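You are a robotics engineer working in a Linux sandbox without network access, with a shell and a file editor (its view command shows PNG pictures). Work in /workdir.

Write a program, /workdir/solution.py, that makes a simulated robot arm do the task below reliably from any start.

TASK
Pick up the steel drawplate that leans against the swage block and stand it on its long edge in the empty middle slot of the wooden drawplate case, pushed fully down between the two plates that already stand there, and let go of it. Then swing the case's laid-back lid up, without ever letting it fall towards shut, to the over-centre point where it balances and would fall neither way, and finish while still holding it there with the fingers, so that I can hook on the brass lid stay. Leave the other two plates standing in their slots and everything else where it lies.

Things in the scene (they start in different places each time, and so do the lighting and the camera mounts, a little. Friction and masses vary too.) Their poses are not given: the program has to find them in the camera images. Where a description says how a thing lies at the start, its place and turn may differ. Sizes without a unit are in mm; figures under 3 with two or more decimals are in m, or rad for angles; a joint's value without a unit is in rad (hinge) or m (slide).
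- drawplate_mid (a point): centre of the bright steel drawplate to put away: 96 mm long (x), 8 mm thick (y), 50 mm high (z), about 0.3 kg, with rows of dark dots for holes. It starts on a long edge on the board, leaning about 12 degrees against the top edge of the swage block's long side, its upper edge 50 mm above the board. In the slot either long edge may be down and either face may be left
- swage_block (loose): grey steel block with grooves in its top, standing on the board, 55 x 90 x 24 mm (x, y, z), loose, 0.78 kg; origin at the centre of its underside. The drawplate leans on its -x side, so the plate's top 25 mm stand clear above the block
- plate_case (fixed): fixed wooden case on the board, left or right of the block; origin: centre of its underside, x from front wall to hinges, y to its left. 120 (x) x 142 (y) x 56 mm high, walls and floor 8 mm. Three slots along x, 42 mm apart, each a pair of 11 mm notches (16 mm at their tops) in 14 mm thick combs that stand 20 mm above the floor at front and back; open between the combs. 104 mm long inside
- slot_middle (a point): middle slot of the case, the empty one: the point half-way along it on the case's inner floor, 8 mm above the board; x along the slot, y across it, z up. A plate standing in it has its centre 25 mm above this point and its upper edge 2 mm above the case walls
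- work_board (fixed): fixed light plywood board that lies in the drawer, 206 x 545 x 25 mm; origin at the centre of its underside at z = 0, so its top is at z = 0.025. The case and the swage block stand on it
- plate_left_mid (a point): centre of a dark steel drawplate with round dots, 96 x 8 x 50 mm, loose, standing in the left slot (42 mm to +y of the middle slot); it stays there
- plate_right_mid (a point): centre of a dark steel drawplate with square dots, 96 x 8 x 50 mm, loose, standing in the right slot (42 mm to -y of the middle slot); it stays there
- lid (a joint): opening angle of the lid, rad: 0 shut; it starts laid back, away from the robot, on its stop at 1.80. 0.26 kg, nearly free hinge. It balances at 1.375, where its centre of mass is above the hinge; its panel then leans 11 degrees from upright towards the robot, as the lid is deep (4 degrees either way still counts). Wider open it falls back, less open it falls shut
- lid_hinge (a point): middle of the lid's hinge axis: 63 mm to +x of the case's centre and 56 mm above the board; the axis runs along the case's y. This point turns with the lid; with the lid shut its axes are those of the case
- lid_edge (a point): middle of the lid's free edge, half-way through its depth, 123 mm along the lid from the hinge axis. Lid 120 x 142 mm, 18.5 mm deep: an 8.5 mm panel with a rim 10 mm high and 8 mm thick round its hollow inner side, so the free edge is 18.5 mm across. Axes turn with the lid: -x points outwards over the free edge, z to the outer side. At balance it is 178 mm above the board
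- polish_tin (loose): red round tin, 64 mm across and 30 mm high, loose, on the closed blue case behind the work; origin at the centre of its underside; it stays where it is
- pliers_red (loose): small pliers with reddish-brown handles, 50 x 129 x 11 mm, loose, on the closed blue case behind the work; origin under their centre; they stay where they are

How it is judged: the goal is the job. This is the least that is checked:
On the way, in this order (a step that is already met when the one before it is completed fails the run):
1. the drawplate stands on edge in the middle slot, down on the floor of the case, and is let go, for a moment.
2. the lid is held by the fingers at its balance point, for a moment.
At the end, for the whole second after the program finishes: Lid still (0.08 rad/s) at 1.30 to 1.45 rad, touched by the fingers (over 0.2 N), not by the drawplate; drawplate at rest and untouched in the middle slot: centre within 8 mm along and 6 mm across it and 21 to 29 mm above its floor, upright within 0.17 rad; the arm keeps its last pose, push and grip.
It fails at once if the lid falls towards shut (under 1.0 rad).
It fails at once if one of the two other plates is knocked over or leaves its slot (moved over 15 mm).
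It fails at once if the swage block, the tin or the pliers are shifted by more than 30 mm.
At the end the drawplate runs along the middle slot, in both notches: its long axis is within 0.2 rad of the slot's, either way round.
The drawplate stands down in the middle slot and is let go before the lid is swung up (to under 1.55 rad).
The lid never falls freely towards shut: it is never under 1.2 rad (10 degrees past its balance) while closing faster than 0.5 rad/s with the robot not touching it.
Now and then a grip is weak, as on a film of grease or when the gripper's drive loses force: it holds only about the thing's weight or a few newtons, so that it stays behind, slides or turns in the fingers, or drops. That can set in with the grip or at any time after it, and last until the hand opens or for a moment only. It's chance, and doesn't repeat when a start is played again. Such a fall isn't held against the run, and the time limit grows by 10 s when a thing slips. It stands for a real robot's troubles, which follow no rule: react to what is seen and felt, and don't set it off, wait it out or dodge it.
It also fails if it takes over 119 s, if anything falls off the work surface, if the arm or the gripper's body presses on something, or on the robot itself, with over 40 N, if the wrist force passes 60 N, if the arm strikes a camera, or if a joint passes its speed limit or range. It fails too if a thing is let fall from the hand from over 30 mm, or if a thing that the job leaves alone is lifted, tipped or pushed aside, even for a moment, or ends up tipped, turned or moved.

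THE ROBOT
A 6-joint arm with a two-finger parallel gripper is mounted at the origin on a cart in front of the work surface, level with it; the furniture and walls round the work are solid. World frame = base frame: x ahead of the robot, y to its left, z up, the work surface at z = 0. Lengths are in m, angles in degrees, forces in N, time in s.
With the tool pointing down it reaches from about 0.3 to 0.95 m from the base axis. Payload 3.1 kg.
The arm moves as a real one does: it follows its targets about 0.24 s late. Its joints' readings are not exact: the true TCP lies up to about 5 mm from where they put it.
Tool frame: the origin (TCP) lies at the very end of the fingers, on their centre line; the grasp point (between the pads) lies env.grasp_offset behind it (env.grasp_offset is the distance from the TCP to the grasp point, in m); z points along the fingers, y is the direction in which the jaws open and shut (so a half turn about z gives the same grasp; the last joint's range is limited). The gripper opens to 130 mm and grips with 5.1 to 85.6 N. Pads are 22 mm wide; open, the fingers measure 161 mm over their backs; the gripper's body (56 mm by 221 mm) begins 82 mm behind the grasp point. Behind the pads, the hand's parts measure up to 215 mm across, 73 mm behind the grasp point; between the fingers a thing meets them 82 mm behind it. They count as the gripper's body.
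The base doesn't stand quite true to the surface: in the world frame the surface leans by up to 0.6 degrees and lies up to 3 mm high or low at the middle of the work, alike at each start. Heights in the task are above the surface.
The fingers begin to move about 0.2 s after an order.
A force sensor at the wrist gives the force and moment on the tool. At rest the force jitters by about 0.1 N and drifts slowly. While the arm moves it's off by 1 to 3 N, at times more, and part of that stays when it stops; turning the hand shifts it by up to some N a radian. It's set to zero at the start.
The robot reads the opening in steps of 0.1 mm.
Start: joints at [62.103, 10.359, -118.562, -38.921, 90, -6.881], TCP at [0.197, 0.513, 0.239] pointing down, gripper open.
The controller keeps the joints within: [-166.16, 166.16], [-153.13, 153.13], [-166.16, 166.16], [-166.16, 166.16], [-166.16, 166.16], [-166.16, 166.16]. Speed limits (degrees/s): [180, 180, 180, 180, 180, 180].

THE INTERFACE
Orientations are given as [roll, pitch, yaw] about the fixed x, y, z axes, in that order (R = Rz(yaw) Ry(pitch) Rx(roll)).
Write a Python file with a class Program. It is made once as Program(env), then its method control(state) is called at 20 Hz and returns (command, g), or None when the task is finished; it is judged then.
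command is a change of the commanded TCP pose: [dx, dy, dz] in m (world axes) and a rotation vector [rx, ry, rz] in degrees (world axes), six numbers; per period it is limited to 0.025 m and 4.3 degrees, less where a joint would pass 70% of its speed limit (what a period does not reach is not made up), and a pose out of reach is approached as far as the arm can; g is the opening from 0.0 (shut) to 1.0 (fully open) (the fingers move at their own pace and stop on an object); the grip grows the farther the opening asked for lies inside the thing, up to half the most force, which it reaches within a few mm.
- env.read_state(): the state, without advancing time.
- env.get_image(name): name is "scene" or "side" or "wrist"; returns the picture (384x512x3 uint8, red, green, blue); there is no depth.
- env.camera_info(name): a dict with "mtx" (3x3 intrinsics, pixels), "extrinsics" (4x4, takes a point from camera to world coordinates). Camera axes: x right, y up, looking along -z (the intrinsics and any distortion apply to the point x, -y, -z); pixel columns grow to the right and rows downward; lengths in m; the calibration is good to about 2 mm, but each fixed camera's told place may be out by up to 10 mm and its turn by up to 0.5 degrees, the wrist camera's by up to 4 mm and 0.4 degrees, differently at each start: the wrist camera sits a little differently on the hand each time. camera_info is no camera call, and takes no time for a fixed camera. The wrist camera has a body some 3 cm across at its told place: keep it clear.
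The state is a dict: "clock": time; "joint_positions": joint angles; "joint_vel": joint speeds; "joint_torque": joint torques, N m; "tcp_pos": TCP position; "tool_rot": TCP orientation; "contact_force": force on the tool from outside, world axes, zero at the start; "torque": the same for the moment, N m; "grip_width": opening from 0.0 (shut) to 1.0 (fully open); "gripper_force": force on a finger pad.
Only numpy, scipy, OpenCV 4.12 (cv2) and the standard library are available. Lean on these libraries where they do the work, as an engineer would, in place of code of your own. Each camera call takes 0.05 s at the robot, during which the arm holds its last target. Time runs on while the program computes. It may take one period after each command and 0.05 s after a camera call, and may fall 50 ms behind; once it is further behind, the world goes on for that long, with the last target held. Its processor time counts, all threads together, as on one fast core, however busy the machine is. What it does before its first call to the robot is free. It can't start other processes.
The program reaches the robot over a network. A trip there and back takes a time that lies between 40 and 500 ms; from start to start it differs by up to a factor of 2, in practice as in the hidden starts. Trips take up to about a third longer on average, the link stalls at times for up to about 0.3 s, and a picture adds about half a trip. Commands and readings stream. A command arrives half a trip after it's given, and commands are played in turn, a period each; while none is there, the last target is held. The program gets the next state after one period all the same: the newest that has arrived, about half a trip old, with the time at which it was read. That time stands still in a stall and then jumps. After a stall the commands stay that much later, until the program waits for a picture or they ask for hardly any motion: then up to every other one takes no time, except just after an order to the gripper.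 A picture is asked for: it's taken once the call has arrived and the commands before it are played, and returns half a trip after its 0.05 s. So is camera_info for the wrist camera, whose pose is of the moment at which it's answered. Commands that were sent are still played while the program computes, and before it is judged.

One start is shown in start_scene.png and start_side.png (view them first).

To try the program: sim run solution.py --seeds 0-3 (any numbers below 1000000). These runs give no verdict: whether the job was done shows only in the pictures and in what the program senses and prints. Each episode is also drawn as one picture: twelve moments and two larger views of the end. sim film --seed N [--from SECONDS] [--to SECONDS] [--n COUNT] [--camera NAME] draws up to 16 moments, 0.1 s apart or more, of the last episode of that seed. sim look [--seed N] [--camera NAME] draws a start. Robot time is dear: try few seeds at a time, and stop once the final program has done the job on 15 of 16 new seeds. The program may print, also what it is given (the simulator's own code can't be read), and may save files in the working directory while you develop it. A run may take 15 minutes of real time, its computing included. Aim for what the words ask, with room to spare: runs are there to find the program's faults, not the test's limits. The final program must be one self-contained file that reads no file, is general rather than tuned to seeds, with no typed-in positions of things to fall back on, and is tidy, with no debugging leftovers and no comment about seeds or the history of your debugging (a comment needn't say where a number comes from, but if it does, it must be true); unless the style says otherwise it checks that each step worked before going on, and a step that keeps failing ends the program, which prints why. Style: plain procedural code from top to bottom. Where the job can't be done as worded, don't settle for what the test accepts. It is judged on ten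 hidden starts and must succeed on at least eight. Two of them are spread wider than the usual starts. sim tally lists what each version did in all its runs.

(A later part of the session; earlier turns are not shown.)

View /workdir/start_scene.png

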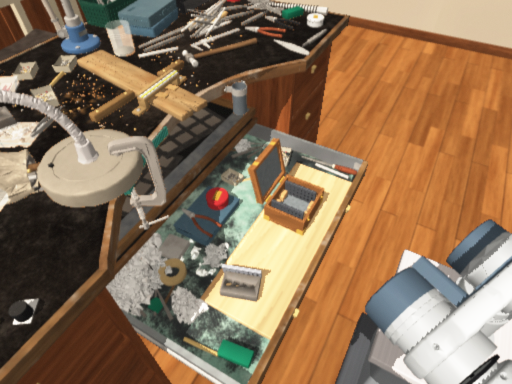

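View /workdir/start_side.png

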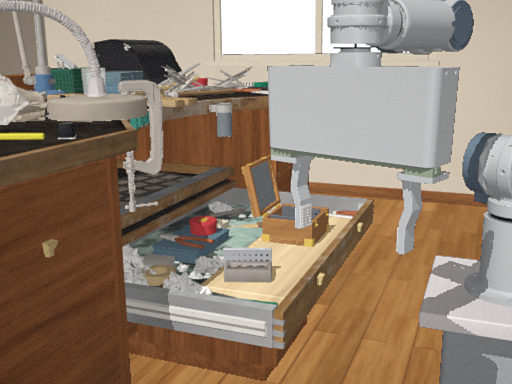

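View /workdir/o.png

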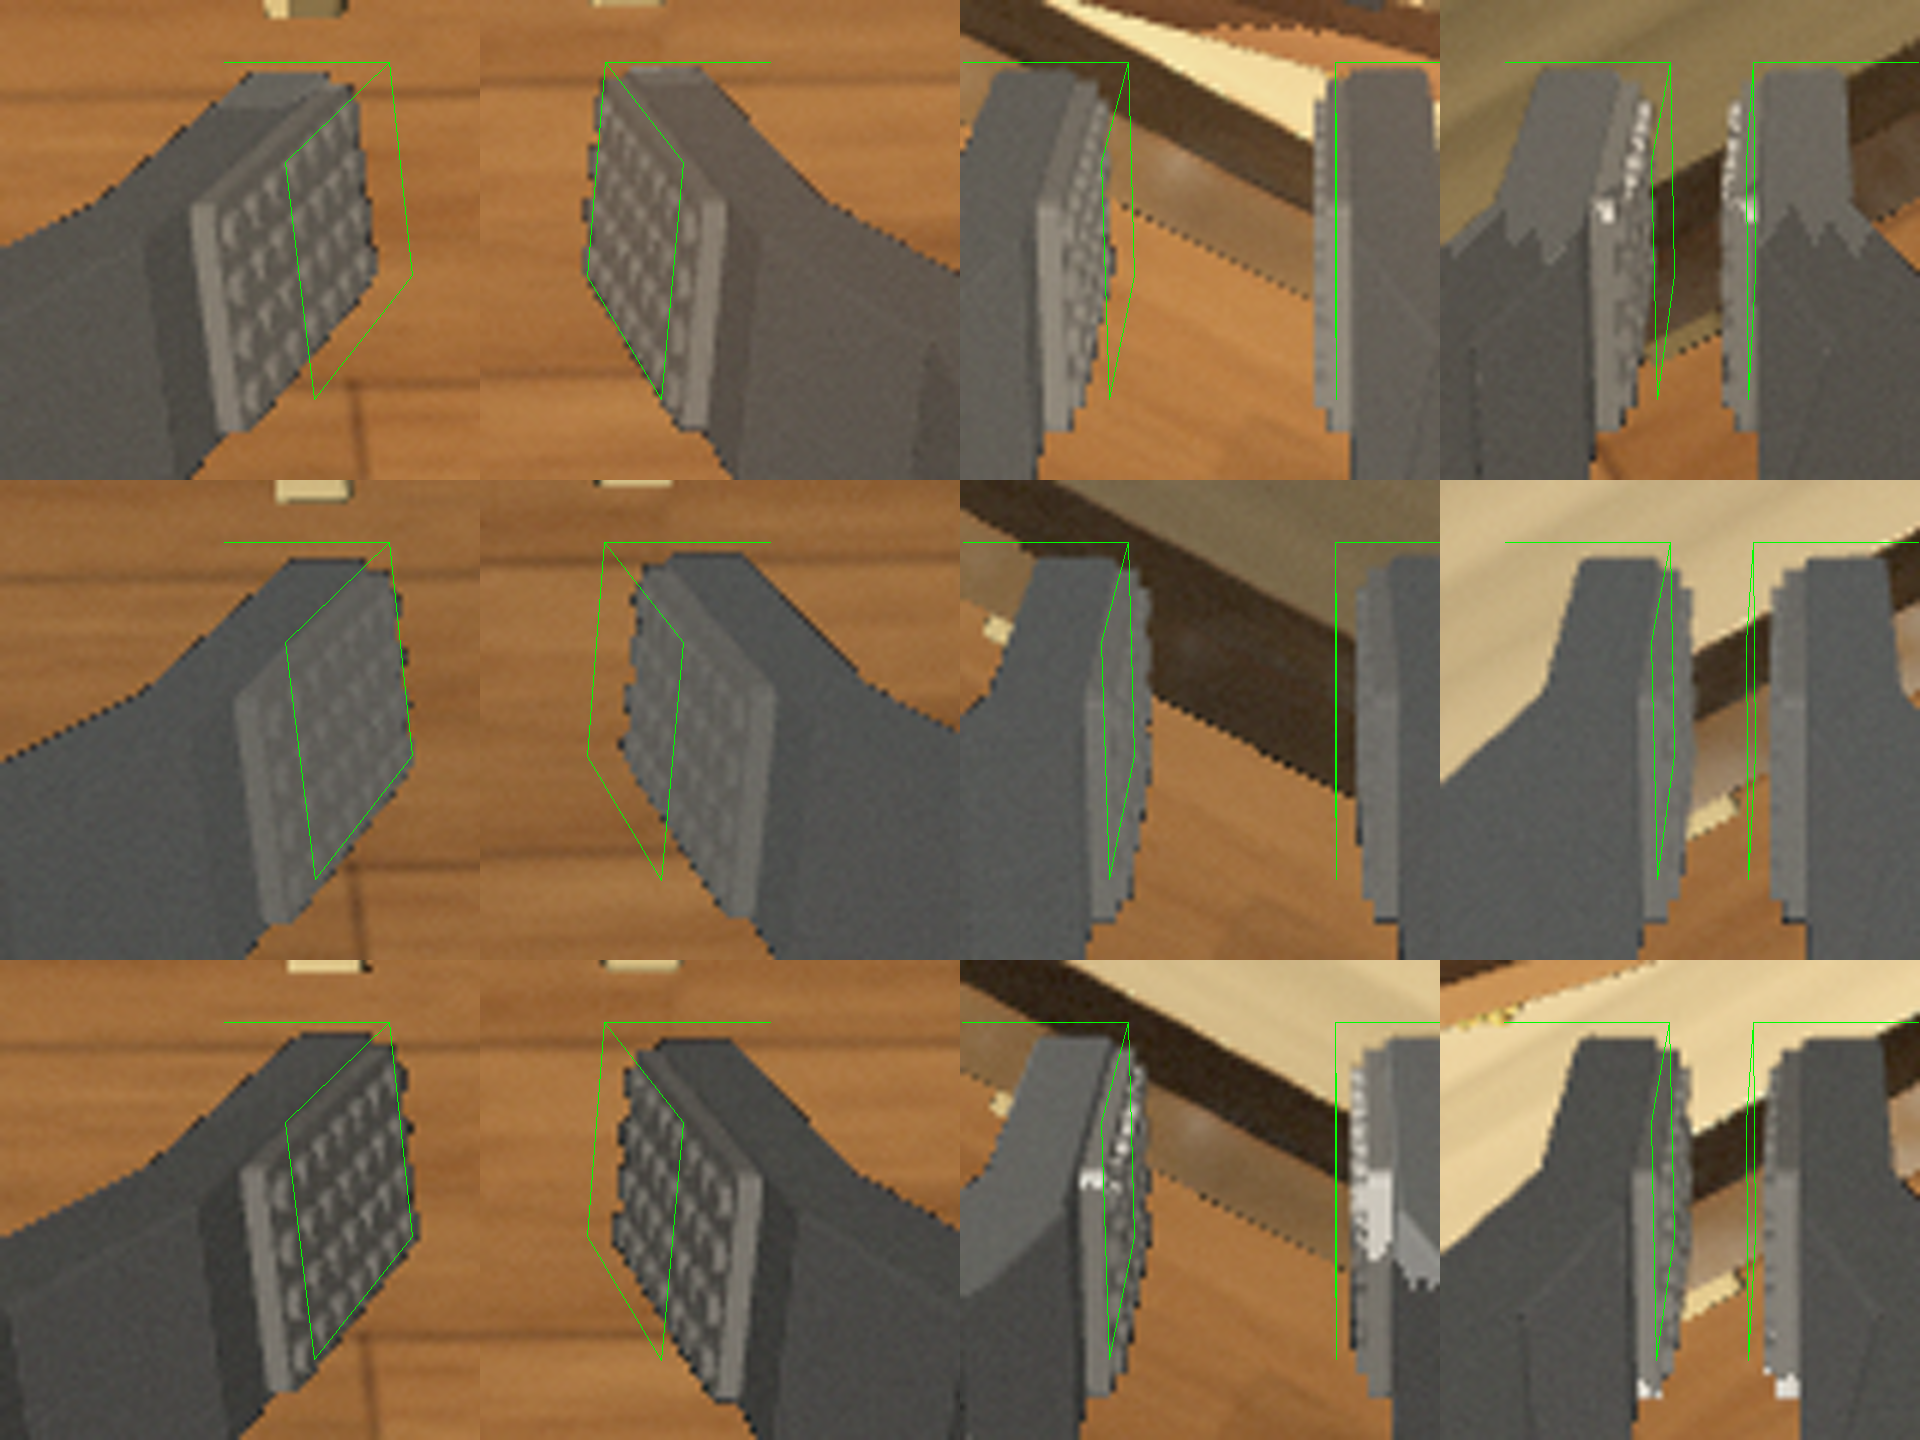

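```bash
cd /workdir; cat > vis.py <<'E'
import itertools
from collections import namedtuple

import cv2
import numpy as np
from scipy.optimize import least_squares
from scipy.spatial.transform import Rotation

MM = 0.001
BOARD_Z = 25 * MM
BOARD_SIZE = np.array([206, 545]) * MM
PLATE_HALF = np.array([48, 4, 25]) * MM
CELL = 2 * MM

View = namedtuple("View", "image mtx camera tool opening")
Model = namedtuple("Model", "points tangents solids")


def pose(position=(0, 0, 0), angles=(0, 0, 0)):
    T = np.eye(4)
    T[:3, :3] = Rotation.from_euler("xyz", angles, degrees=True).as_matrix()
    T[:3, 3] = position
    return T


def apply(T, points):
    return points @ T[:3, :3].T + T[:3, 3]


def nudged(T, step):
    """T shifted by step[:3] and turned by the rotation vector step[3:], both in its own axes."""
    D = np.eye(4)
    D[:3, :3] = cv2.Rodrigues(np.asarray(step[3:], float))[0]
    D[:3, 3] = step[:3]
    return T @ D


def heading(T):
    return np.degrees(np.arctan2(T[1, 0], T[0, 0]))


def project(view, points):
    p = apply(np.linalg.inv(view.camera), points) * [1, -1, -1]
    return p[..., :2] / p[..., 2:] * view.mtx[[0, 1], [0, 1]] + view.mtx[:2, 2]


def box(x, y, z, frame=np.eye(4)):
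    """Solid given by its limits in mm, as (pose of its centre, half sizes)."""
    limits = np.array([x, y, z]) * MM
    return frame @ pose(limits.mean(1)), np.abs(limits[:, 1] - limits[:, 0]) / 2


def box_edges(solid):
    T, half = solid
    corners = np.array(list(itertools.product((-1, 1), repeat=3)))
    return [apply(T, np.array([a, b]) * half) for a, b in itertools.combinations(corners, 2) if (a != b).sum() == 1]


def outline(x, y, z):
    """The four edges of a level rectangle given in mm."""
    corners = np.array([[x[0], y[0], z], [x[1], y[0], z], [x[1], y[1], z], [x[0], y[1], z]]) * MM
    return [np.array([corners[i - 1], corners[i]]) for i in range(4)]


def make_model(edges, solids, spacing=3 * MM):
    points, tangents = [], []
    for a, b in edges:
        length = np.linalg.norm(b - a)
        count = max(3, round(length / spacing))
        points += list(np.linspace(a, b, count + 2)[1:-1])
        tangents += [(b - a) / length] * count
    return Model(np.array(points), np.array(tangents), solids)


def placed(T, solids):
    return [(T @ centre, half) for centre, half in solids]


def lid_frame(angle):
    return pose(np.array([63, 0, 56]) * MM, (0, np.degrees(angle), 0))


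def hand_solids(opening):
    w = opening / MM / 2
    solids = [box((-30, 30), (-111, 111), (-200, -83))]
    for s in (-1, 1):
        solids += [box((-13, 13), (s * (w - 1), s * (w + 16)), (-32, 1)), box((-14, 14), (s * w, s * (w + 26)), (-90, -28))]
    return solids


PLATE_BOX = box((-48, 48), (-4, 4), (-25, 25))
PLATE = make_model(box_edges(PLATE_BOX), [PLATE_BOX], 2 * MM)
BLOCK_BOX = box((-27.5, 27.5), (-45, 45), (0, 24))
BLOCK = make_model(box_edges(BLOCK_BOX), [BLOCK_BOX])
LID_BOX = box((-123, -3), (-71, 71), (0, 18.5))
LID = make_model(box_edges(LID_BOX), [LID_BOX])
WALLS = [box((s * 52, s * 60), (-71, 71), (0, 56)) for s in (-1, 1)] + [box((-60, 60), (s * 63, s * 71), (0, 56)) for s in (-1, 1)]
SIDE_PLATES = [box((-48, 48), (s * 38, s * 46), (8, 58)) for s in (-1, 1)]
RIM = outline((-60, 60), (-71, 71), 56) + outline((-52, 52), (-63, 63), 56)
OPEN_LID = placed(lid_frame(1.80), [LID_BOX])
CASE = make_model(RIM + outline((-60, 60), (-71, 71), 0) + box_edges(OPEN_LID[0]), WALLS + SIDE_PLATES + OPEN_LID)


def unobstructed(view, points, solids):
    """Which points the camera sees: inside the picture and behind neither the solids nor the hand."""
    uv = project(view, points)
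    seen = np.all((uv > 4) & (uv < np.array(view.image.shape[1::-1]) - 5), axis=1)
    for T, half in solids:
        inverse = np.linalg.inv(T)
        start = apply(inverse, points)
        ray = apply(inverse, view.camera[:3, 3]) - start + 1e-12
        a, b = (0.15 * MM - half - start) / ray, (half - 0.15 * MM - start) / ray
        enter, leave = np.minimum(a, b).max(1), np.maximum(a, b).min(1)
        seen &= (enter > leave) | (leave < 0) | (enter > 1)
    return seen


def match_edges(view, points, tangents, reach):
    """Search across each projected edge point for the picture's edge: normals, places, strengths."""
    uv = project(view, points)
    along = project(view, points + MM * tangents) - uv
    along /= np.linalg.norm(along, axis=1, keepdims=True)
    normal = along[:, ::-1] * [1, -1]
    offsets = np.arange(-reach - 1, reach + 1.01, 0.25)
    profile = 0
    for shift in (-1.5, -0.5, 0.5, 1.5):
        at = (uv + shift * along)[:, None] + offsets[:, None] * normal[:, None]
        profile = profile + cv2.remap(view.image, at.astype(np.float32), None, cv2.INTER_LINEAR) / 4
    before, after, offsets = profile[:, :-6], profile[:, 6:], offsets[3:-3]
    slope = np.linalg.norm(after - before, axis=2)
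    contrast = slope / (np.linalg.norm(after + before, axis=2) / 2 + 30)
    peak = np.zeros(slope.shape, bool)
    peak[:, 1:-1] = (slope[:, 1:-1] >= slope[:, :-2]) & (slope[:, 1:-1] > slope[:, 2:])
    strength = peak * contrast ** 2 / (contrast ** 2 + 0.07 ** 2)
    best = np.argmax(strength * np.exp(-0.5 * (offsets / reach) ** 2), axis=1)
    return normal, uv + offsets[best, None] * normal, strength[np.arange(len(uv)), best]


def fit_model(model, T, views, freedom, others=(), reaches=(4, 3, 2, 1.5, 1.5), hand=True):
    """Pull the model's edges onto those in the views. freedom: how far (mm, degrees) it may stray in
    its own axes. Returns the pose and the share of its visible edges that the pictures confirm."""
    scale = np.r_[np.full(3, MM), np.radians(np.ones(3))] * freedom
    x = np.zeros(6)
    for reach in reaches:
        now, matches = nudged(T, x * scale), []
        points = apply(now, model.points)
        for view in views:
            solids = placed(now, model.solids) + list(others) + (placed(view.tool, hand_solids(view.opening)) if hand else [])
            seen = unobstructed(view, points, solids)
            if seen.any():
                matches.append((view, model.points[seen], *match_edges(view, points[seen], model.tangents[seen] @ now[:3, :3].T, reach)))
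        if not matches:
            return T, 0.0

        def misses(x):
            trial = nudged(T, x * scale)
            return np.concatenate([((project(v, apply(trial, p)) - at) * n).sum(1) for v, p, n, at, _ in matches])

        strength = np.concatenate([m[4] for m in matches])
        for _ in range(3):
            miss = misses(x)
            weight = np.sqrt(strength) / (1 + (miss / (0.5 * reach)) ** 2)
            jacobian = np.array([(misses(x + 0.01 * e) - miss) / 0.01 for e in np.eye(6)]).T
            x = x - np.linalg.lstsq(np.vstack([jacobian * weight[:, None], np.eye(6)]), np.r_[miss * weight, x], rcond=None)[0]
    return nudged(T, x * scale), float(np.mean(strength * np.exp(-0.5 * (misses(x) / 0.8) ** 2)))


def plan_view(view, xs, ys, z):
    """The picture redrawn on a level grid at height z; rows run along x, columns along y."""
    corners = np.array([[0, 0], [0, 1], [1, 1], [1, 0]]) * [len(xs) - 1, len(ys) - 1]
    uv = project(view, np.array([[xs[i], ys[j], z] for i, j in corners]))
    H = cv2.getPerspectiveTransform(corners[:, ::-1].astype(np.float32), uv.astype(np.float32))
    return cv2.warpPerspective(view.image, H, (len(ys), len(xs)), flags=cv2.INTER_LINEAR | cv2.WARP_INVERSE_MAP)


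def colour_masks(image):
    """Where the picture shows (plywood, case wood, steel)."""
    hue, saturation, value = cv2.split(cv2.cvtColor(image, cv2.COLOR_RGB2HSV))
    return ((hue > 35) & (hue < 65) & (saturation > 0.2) & (saturation < 0.6),
            (hue > 12) & (hue < 34) & (saturation > 0.45),
            (saturation < 0.25) & (value > 20))


def find_board(view):
    xs, ys = np.arange(0.2, 0.95, 2 * CELL), np.arange(-0.7, 0.7, 2 * CELL)
    plan = plan_view(view, xs, ys, BOARD_Z)
    plywood = colour_masks(plan)[0] & (plan[..., 0] > 0.7 * np.percentile(plan[..., 0], 98))
    cover = cv2.blur(plywood.astype(np.float32), tuple(np.round(BOARD_SIZE[::-1] / (2 * CELL)).astype(int)))
    rows, columns = np.nonzero(cover > 0.97 * cover.max())
    return np.array([xs[rows].mean(), ys[columns].mean()]), cover.max()


def evidence(views, xs, ys, z, colour):
    """Level maps at height z: edge direction (as its doubled angle's cosine and sine) and colour match."""
    maps = np.zeros((3, len(xs), len(ys)), np.float32)
    for view in views:
        plan = plan_view(view, xs, ys, z)
        shade = np.log(plan + 20)
        gx, gy = cv2.Sobel(shade, -1, 0, 1, scale=1 / 8), cv2.Sobel(shade, -1, 1, 0, scale=1 / 8)
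        xx, yy, xy = (gx * gx).sum(2), (gy * gy).sum(2), (gx * gy).sum(2)
        norm = xx + yy + 0.1 ** 2
        maps += [(yy - xx) / norm, -2 * xy / norm, colour_masks(plan)[colour] - 0.5]
    return maps / len(views)


def search(views, shapes, centre, span, colour, keep):
    """Slide each shape over the area centre +- span. A shape is (pose above the origin, model of its upper
    edges, points on its upper faces); returns the best poses."""
    margin = 48
    nx, ny = np.round(np.asarray(span) / CELL).astype(int)
    xs, ys = (c + CELL * np.arange(-n - margin, n + margin + 1) for c, n in zip(centre, (nx, ny)))
    layers, found = {}, []

    def windows(points):
        for i, j, k in np.round(points / CELL).astype(int).tolist():
            if k not in layers:
                layers[k] = evidence(views, xs, ys, k * CELL, colour)
            yield layers[k][:, margin + i:margin + i + 2 * nx + 1, margin + j:margin + j + 2 * ny + 1]

    for T, model, faces in shapes:
        tx, ty, _ = (model.tangents @ T[:3, :3].T).T.astype(np.float32)
        score = sum(w[0] * c + w[1] * s for w, c, s in zip(windows(apply(T, model.points)), tx * tx - ty * ty, 2 * tx * ty)) / len(tx)
        score += 0.5 * sum(w[2] for w in windows(apply(T, faces))) / len(faces)
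        i, j = np.unravel_index(score.argmax(), score.shape)
        found.append((score[i, j], pose((xs[margin + i], ys[margin + j], 0)) @ T))
    return [T for _, T in sorted(found, key=lambda f: -f[0])[:keep]]


def find_case(view, board):
    tops = RIM + outline((-48, 48), (38, 46), 58) + outline((-48, 48), (-46, -38), 58)
    rim, wood = make_model(tops, [], 12 * MM), make_model(outline((-56, 56), (-67, 67), 56), [], 20 * MM).points
    shapes = [(pose((0, 0, BOARD_Z), (0, 0, yaw)), rim, wood) for yaw in np.arange(-60, 61, 3)]
    guesses = search([view], shapes, board, BOARD_SIZE / 2 - 0.02, 1, 3)
    return max((fit_model(CASE, T, [view], (10, 10, 3, 0.3, 0.3, 5)) for T in guesses), key=lambda f: f[1])


LEANING = pose(np.array([-31.5, 0, 25.3]) * MM, (12, 0, 90))


def find_block(view, board):
    tops = outline((-27.5, 27.5), (-45, 45), 24)[1:] + outline((-30.2, -22.4), (-48, 48), 50)
    edges = make_model(tops, [], 8 * MM)
    steel = np.array([(x, y, z) for y in (-40, -20, 0, 20, 40) for x, z in ((-26, 50), (-15, 24), (22, 24))]) * MM
    shapes = [(pose((0, 0, BOARD_Z), (0, 0, yaw)), edges, steel) for yaw in np.arange(0, 360, 4)]
    guesses = search([view], shapes, board, BOARD_SIZE / 2 - 0.02, 2, 4)
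    both = make_model(box_edges(BLOCK_BOX) + box_edges((LEANING, PLATE_HALF)), [BLOCK_BOX, (LEANING, PLATE_HALF)])
    return max((fit_model(both, T, [view], (10, 10, 3, 0.3, 0.3, 5)) for T in guesses), key=lambda f: f[1])
E
cat > dbg.py <<'E'
import pickle,glob,time
from vis import *
np.set_printoptions(precision=4,suppress=True,linewidth=200)
def mk(s):
    n,im,ci,st=s
    return View(im.astype('f4'),ci['mtx'],ci['extrinsics'],pose(st['tcp_pos'],st['tool_rot']),st['grip_width']*.13)
def draw(v,items,k=3,crop=None):
    o=cv2.resize(v.image.astype('u1'),None,fx=k,fy=k,interpolation=cv2.INTER_CUBIC)
    sol=sum([placed(T,m.solids) for m,T in items],[])
    for m,T in items:
        P=apply(T,m.points);uv=project(v,P)[unobstructed(v,P,sol)]
        for u in uv: cv2.circle(o,tuple(np.round((u+.5)*k-.5).astype(int)),1,(0,255,0) if m is not PLATE else (255,0,0),-1)
    if crop is not None:
        c=project(v,crop[0]);r=crop[1];o=cv2.getRectSubPix(o,(2*r*k,2*r*k),tuple((c*k).round().tolist()))
    return o[...,::-1]
def s6(T): return str((T[:3,3]*1000).round(1))+str(Rotation.from_matrix(T[:3,:3]).as_euler('xyz',degrees=True).round(2))
E
cat > t8.py <<'E'
from dbg import *
rows=[]
for f in sorted(glob.glob('d/sv*')):
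    V=[mk(s) for s in pickle.load(open(f,'rb'))[0]]
    t=time.time();b,c=find_board(V[0]);print('board',b,c,time.time()-t)
    C,q=find_case(V[2],b);print('case',s6(C),q,time.time()-t)
    B,q=find_block(V[2],b);print('block',s6(B),q,time.time()-t)
    for v in V[3:7]:
        C2,q=fit_model(CASE,C,[v],(10,10,5,1,1,5),reaches=(6,4,3,2,1.5,1.5));P2,q2=fit_model(PLATE,B@LEANING,[v],(10,10,5,2,.5,5),placed(B,BLOCK.solids),reaches=(6,4,3,2,1.5,1.5))
        print('  ',s6(C2),round(q,2),s6(P2),round(q2,2))
    rows.append(draw(V[2],[(CASE,C),(BLOCK,B),(PLATE,B@LEANING)])[:640])
cv2.imwrite('o.png',np.vstack(rows))
E
python3 t8.py
```

View /workdir/o.png

```text
board [ 0.4553 -0.022 ] 0.5548642 0.0043904781341552734
case [ 431.7 -160.1   25.1][ 0.16  0.57 13.34] 0.7863033470162536 0.21495342254638672
block [462.   91.9  22. ][ 0.02 -0.1  90.25] 0.7507509296791559 0.3954195976257324
   [ 431.8 -161.1   24.4][-0.09  0.29 13.37] 0.79 [461.9  58.9  45.1][  12.14   -0.2  -179.62] 0.89
   [ 432.3 -160.6   26.9][-0.03  0.47 13.23] 0.79 [462.4  60.4  50. ][  11.18   -0.22 -179.68] 0.88
   [ 430.9 -160.6   26.6][-0.    0.6  13.32] 0.78 [459.4  63.4  43.2][  12.2    -0.18 -179.79] 0.89
   [ 434.5 -160.4   26.1][-0.01 -1.05 13.74] 0.75 [463.3  59.1  46.3][  11.94   -0.27 -179.61] 0.89
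board [ 0.442  -0.0245] 0.5825792 0.002820730209350586
case [449.3  50.1  26.2][  0.08   0.53 -13.47] 0.8017221362386479 0.2076873779296875
block [ 457.1 -223.8   22.2][  0.03  -0.01 107.57] 0.7133362750365754 0.3894641399383545
   [448.9  49.5  24.7][  0.17   0.63 -13.4 ] 0.81 [ 466.6 -253.9   47.5][  11.99   -0.03 -162.43] 0.0
   [449.   50.2  27. ][  0.21   0.63 -13.22] 0.76 [ 468.9 -253.7   43.8][  12.07   -0.22 -162.83] 0.82
   [449.4  49.6  27.2][  0.1    0.78 -13.41] 0.81 [ 468.1 -254.6   45.2][  13.02   -0.33 -161.7 ] 0.77
   [448.8  49.7  25.2][  0.16   0.43 -13.42] 0.83 [ 466.6 -253.9   47.5][  11.99   -0.03 -162.43] 0.0
board [ 0.4449 -0.0138] 0.5830034 0.002810239791870117
case [454.1 108.6  23.9][ -0.43   0.39 -11.6 ] 0.8243919762513463 0.1921834945678711
block [ 443.  -119.    21.2][ 0.07  0.11 85.13] 0.8764123848831862 0.36138319969177246
   [453.2 108.5  23.6][ -0.51   0.39 -11.55] 0.84 [ 440.6 -151.6   46.3][ 11.46  -0.23 175.12] 0.84
   [455.4 109.3  23.8][ -0.08  -0.15 -11.69] 0.8 [ 442.9 -149.4   48.4][ 12.45  -0.41 175.11] 0.88
   [454.1 111.5  18.8][ -0.47   0.37 -11.41] 0.81 [ 443.4 -149.8   46.3][ 12.41   0.08 175.1 ] 0.87
   [452.5 109.   23.8][ -0.55   0.42 -11.56] 0.8 [ 439.4 -151.7   44.6][ 11.37  -0.08 175.29] 0.81
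```

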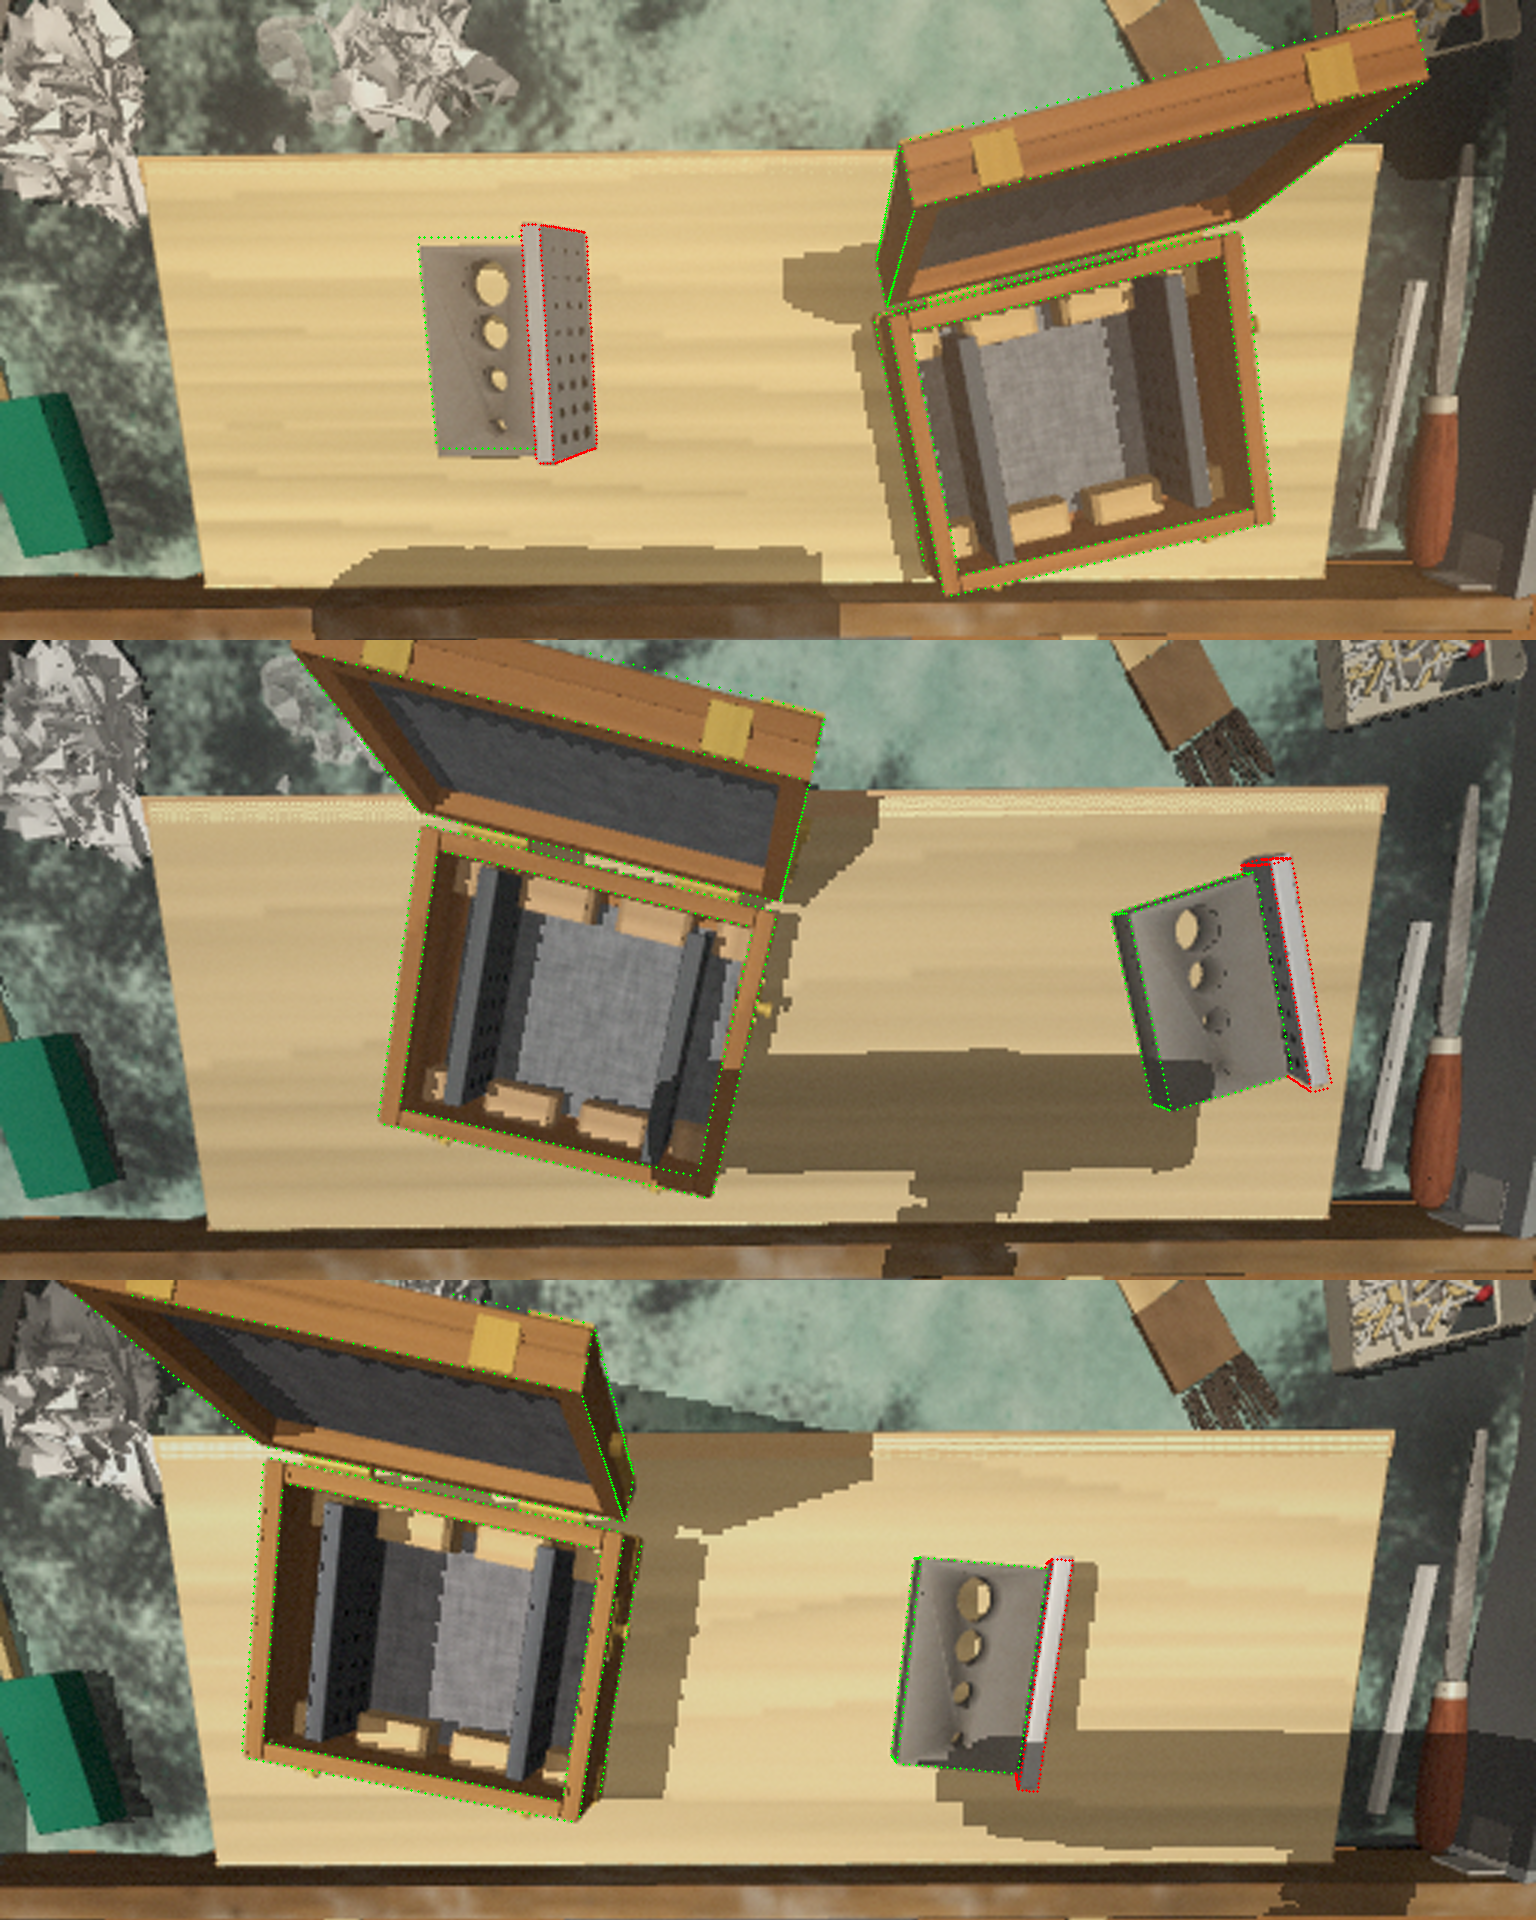

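```bash
cd /workdir; cat > t9.py <<'E'
from dbg import *
SS=[[mk(s) for s in pickle.load(open(f,'rb'))[0]][2:7] for f in sorted(glob.glob('d/sv*'))]
def chroma(v):
    im=v.image;c=np.clip(im[...,0]-im[...,2],0,None)/(im[...,0]+im[...,2]+10)
    return v._replace(image=np.dstack([np.clip(c-.06,0,.3)*500]*3).astype('f4'))
def fm(p,w):
    a,b,c,d,e=p
    E=[((a,4,0),(a,b-1,0)),((a,b,-1),(11,c,-26)),((8,0,d),(-10,0,d)),((e,0,-2),(e,0,-26))]
    P=[];Tn=[]
    for s in(-1,1):
        for A,B in E:
            A=(np.array(A)*MM+[0,w/2,0])*[1,s,1];B=(np.array(B)*MM+[0,w/2,0])*[1,s,1]
            P+=list(np.linspace(A,B,12));Tn+=[(B-A)/np.linalg.norm(B-A)]*12
    return np.array(P),np.array(Tn)
x=np.r_[10,10.5,12,-1,-11,np.zeros(4*len(SS))]
def D(x,i): q=x[5+4*i:9+4*i];return pose(q[:3]*MM,(0,0,q[3]))
for reach in(8,6,4,3,2,2):
    M=[]
    for i,V in enumerate(SS):
        for v in V[:3]:
            P,T=fm(x[:5],v.opening);W=v.tool@D(x,i)
            M.append((i,v,*match_edges(chroma(v),apply(W,P),T@W[:3,:3].T,reach)))
    def r(x): return np.concatenate([((project(v,apply(v.tool@D(x,i),fm(x[:5],v.opening)[0]))-at)*n).sum(1)*s for i,v,n,at,s in M]+[x[5:]*.3,(x[:5]-[10,10.5,12,-1,-11])*.3])
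    x=least_squares(r,x,loss='cauchy',f_scale=reach/3).x
    print(x,np.median(abs(r(x))))
rows=[]
for i,V in enumerate(SS):
    v=V[0];m=Model(*fm(x[:5],v.opening),[])
    o=draw(v,[(m,v.tool@D(x,i))],6);rows.append(np.hstack([o[1290:1770,360:900],o[1290:1770,2000:2540]]))
cv2.imwrite('o.png',np.vstack(rows))
E
python3 t9.py
```

View /workdir/o.png

```text
[11.6694  9.4119 10.6007 -0.2452 -8.8724 -0.0968 -1.7263 -3.5148 -0.189  -0.5321  1.9355 -4.0869 -0.2622 -1.2914  1.7677 -2.3061  0.2276] 0.2996976366522706
[10.4509  9.9593  9.3257 -1.6793 -9.7252  0.7994 -1.7168 -2.2966 -0.2112  0.3083  1.9609 -2.7787 -0.291  -0.4714  1.7788 -0.997   0.2765] 0.14284576867918977
[10.5229  9.9163  9.4    -1.5211 -9.6881  0.7658 -1.7275 -2.3954 -0.2092  0.2897  1.963  -3.0278 -0.288  -0.4695  1.7689 -1.1411  0.2666] 0.18578689143402274
[10.5713  9.848   9.3899 -1.3968 -9.6939  0.7767 -1.7215 -2.5457 -0.2146  0.3052  1.9793 -3.1393 -0.2755 -0.4605  1.7701 -1.2754  0.2635] 0.22712978285821492
[10.6395  9.7458  9.3697 -1.1861 -9.7131  0.7904 -1.7175 -2.7423 -0.2111  0.3277  1.9766 -3.4015 -0.2873 -0.4402  1.7723 -1.5022  0.2635] 0.2224667679610951
[10.603   9.7091  9.2846 -1.0885 -9.798   0.8725 -1.7179 -2.8547 -0.2157  0.4127  1.9874 -3.4817 -0.2788 -0.3655  1.7837 -1.6057  0.2639] 0.2233022572926869
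```

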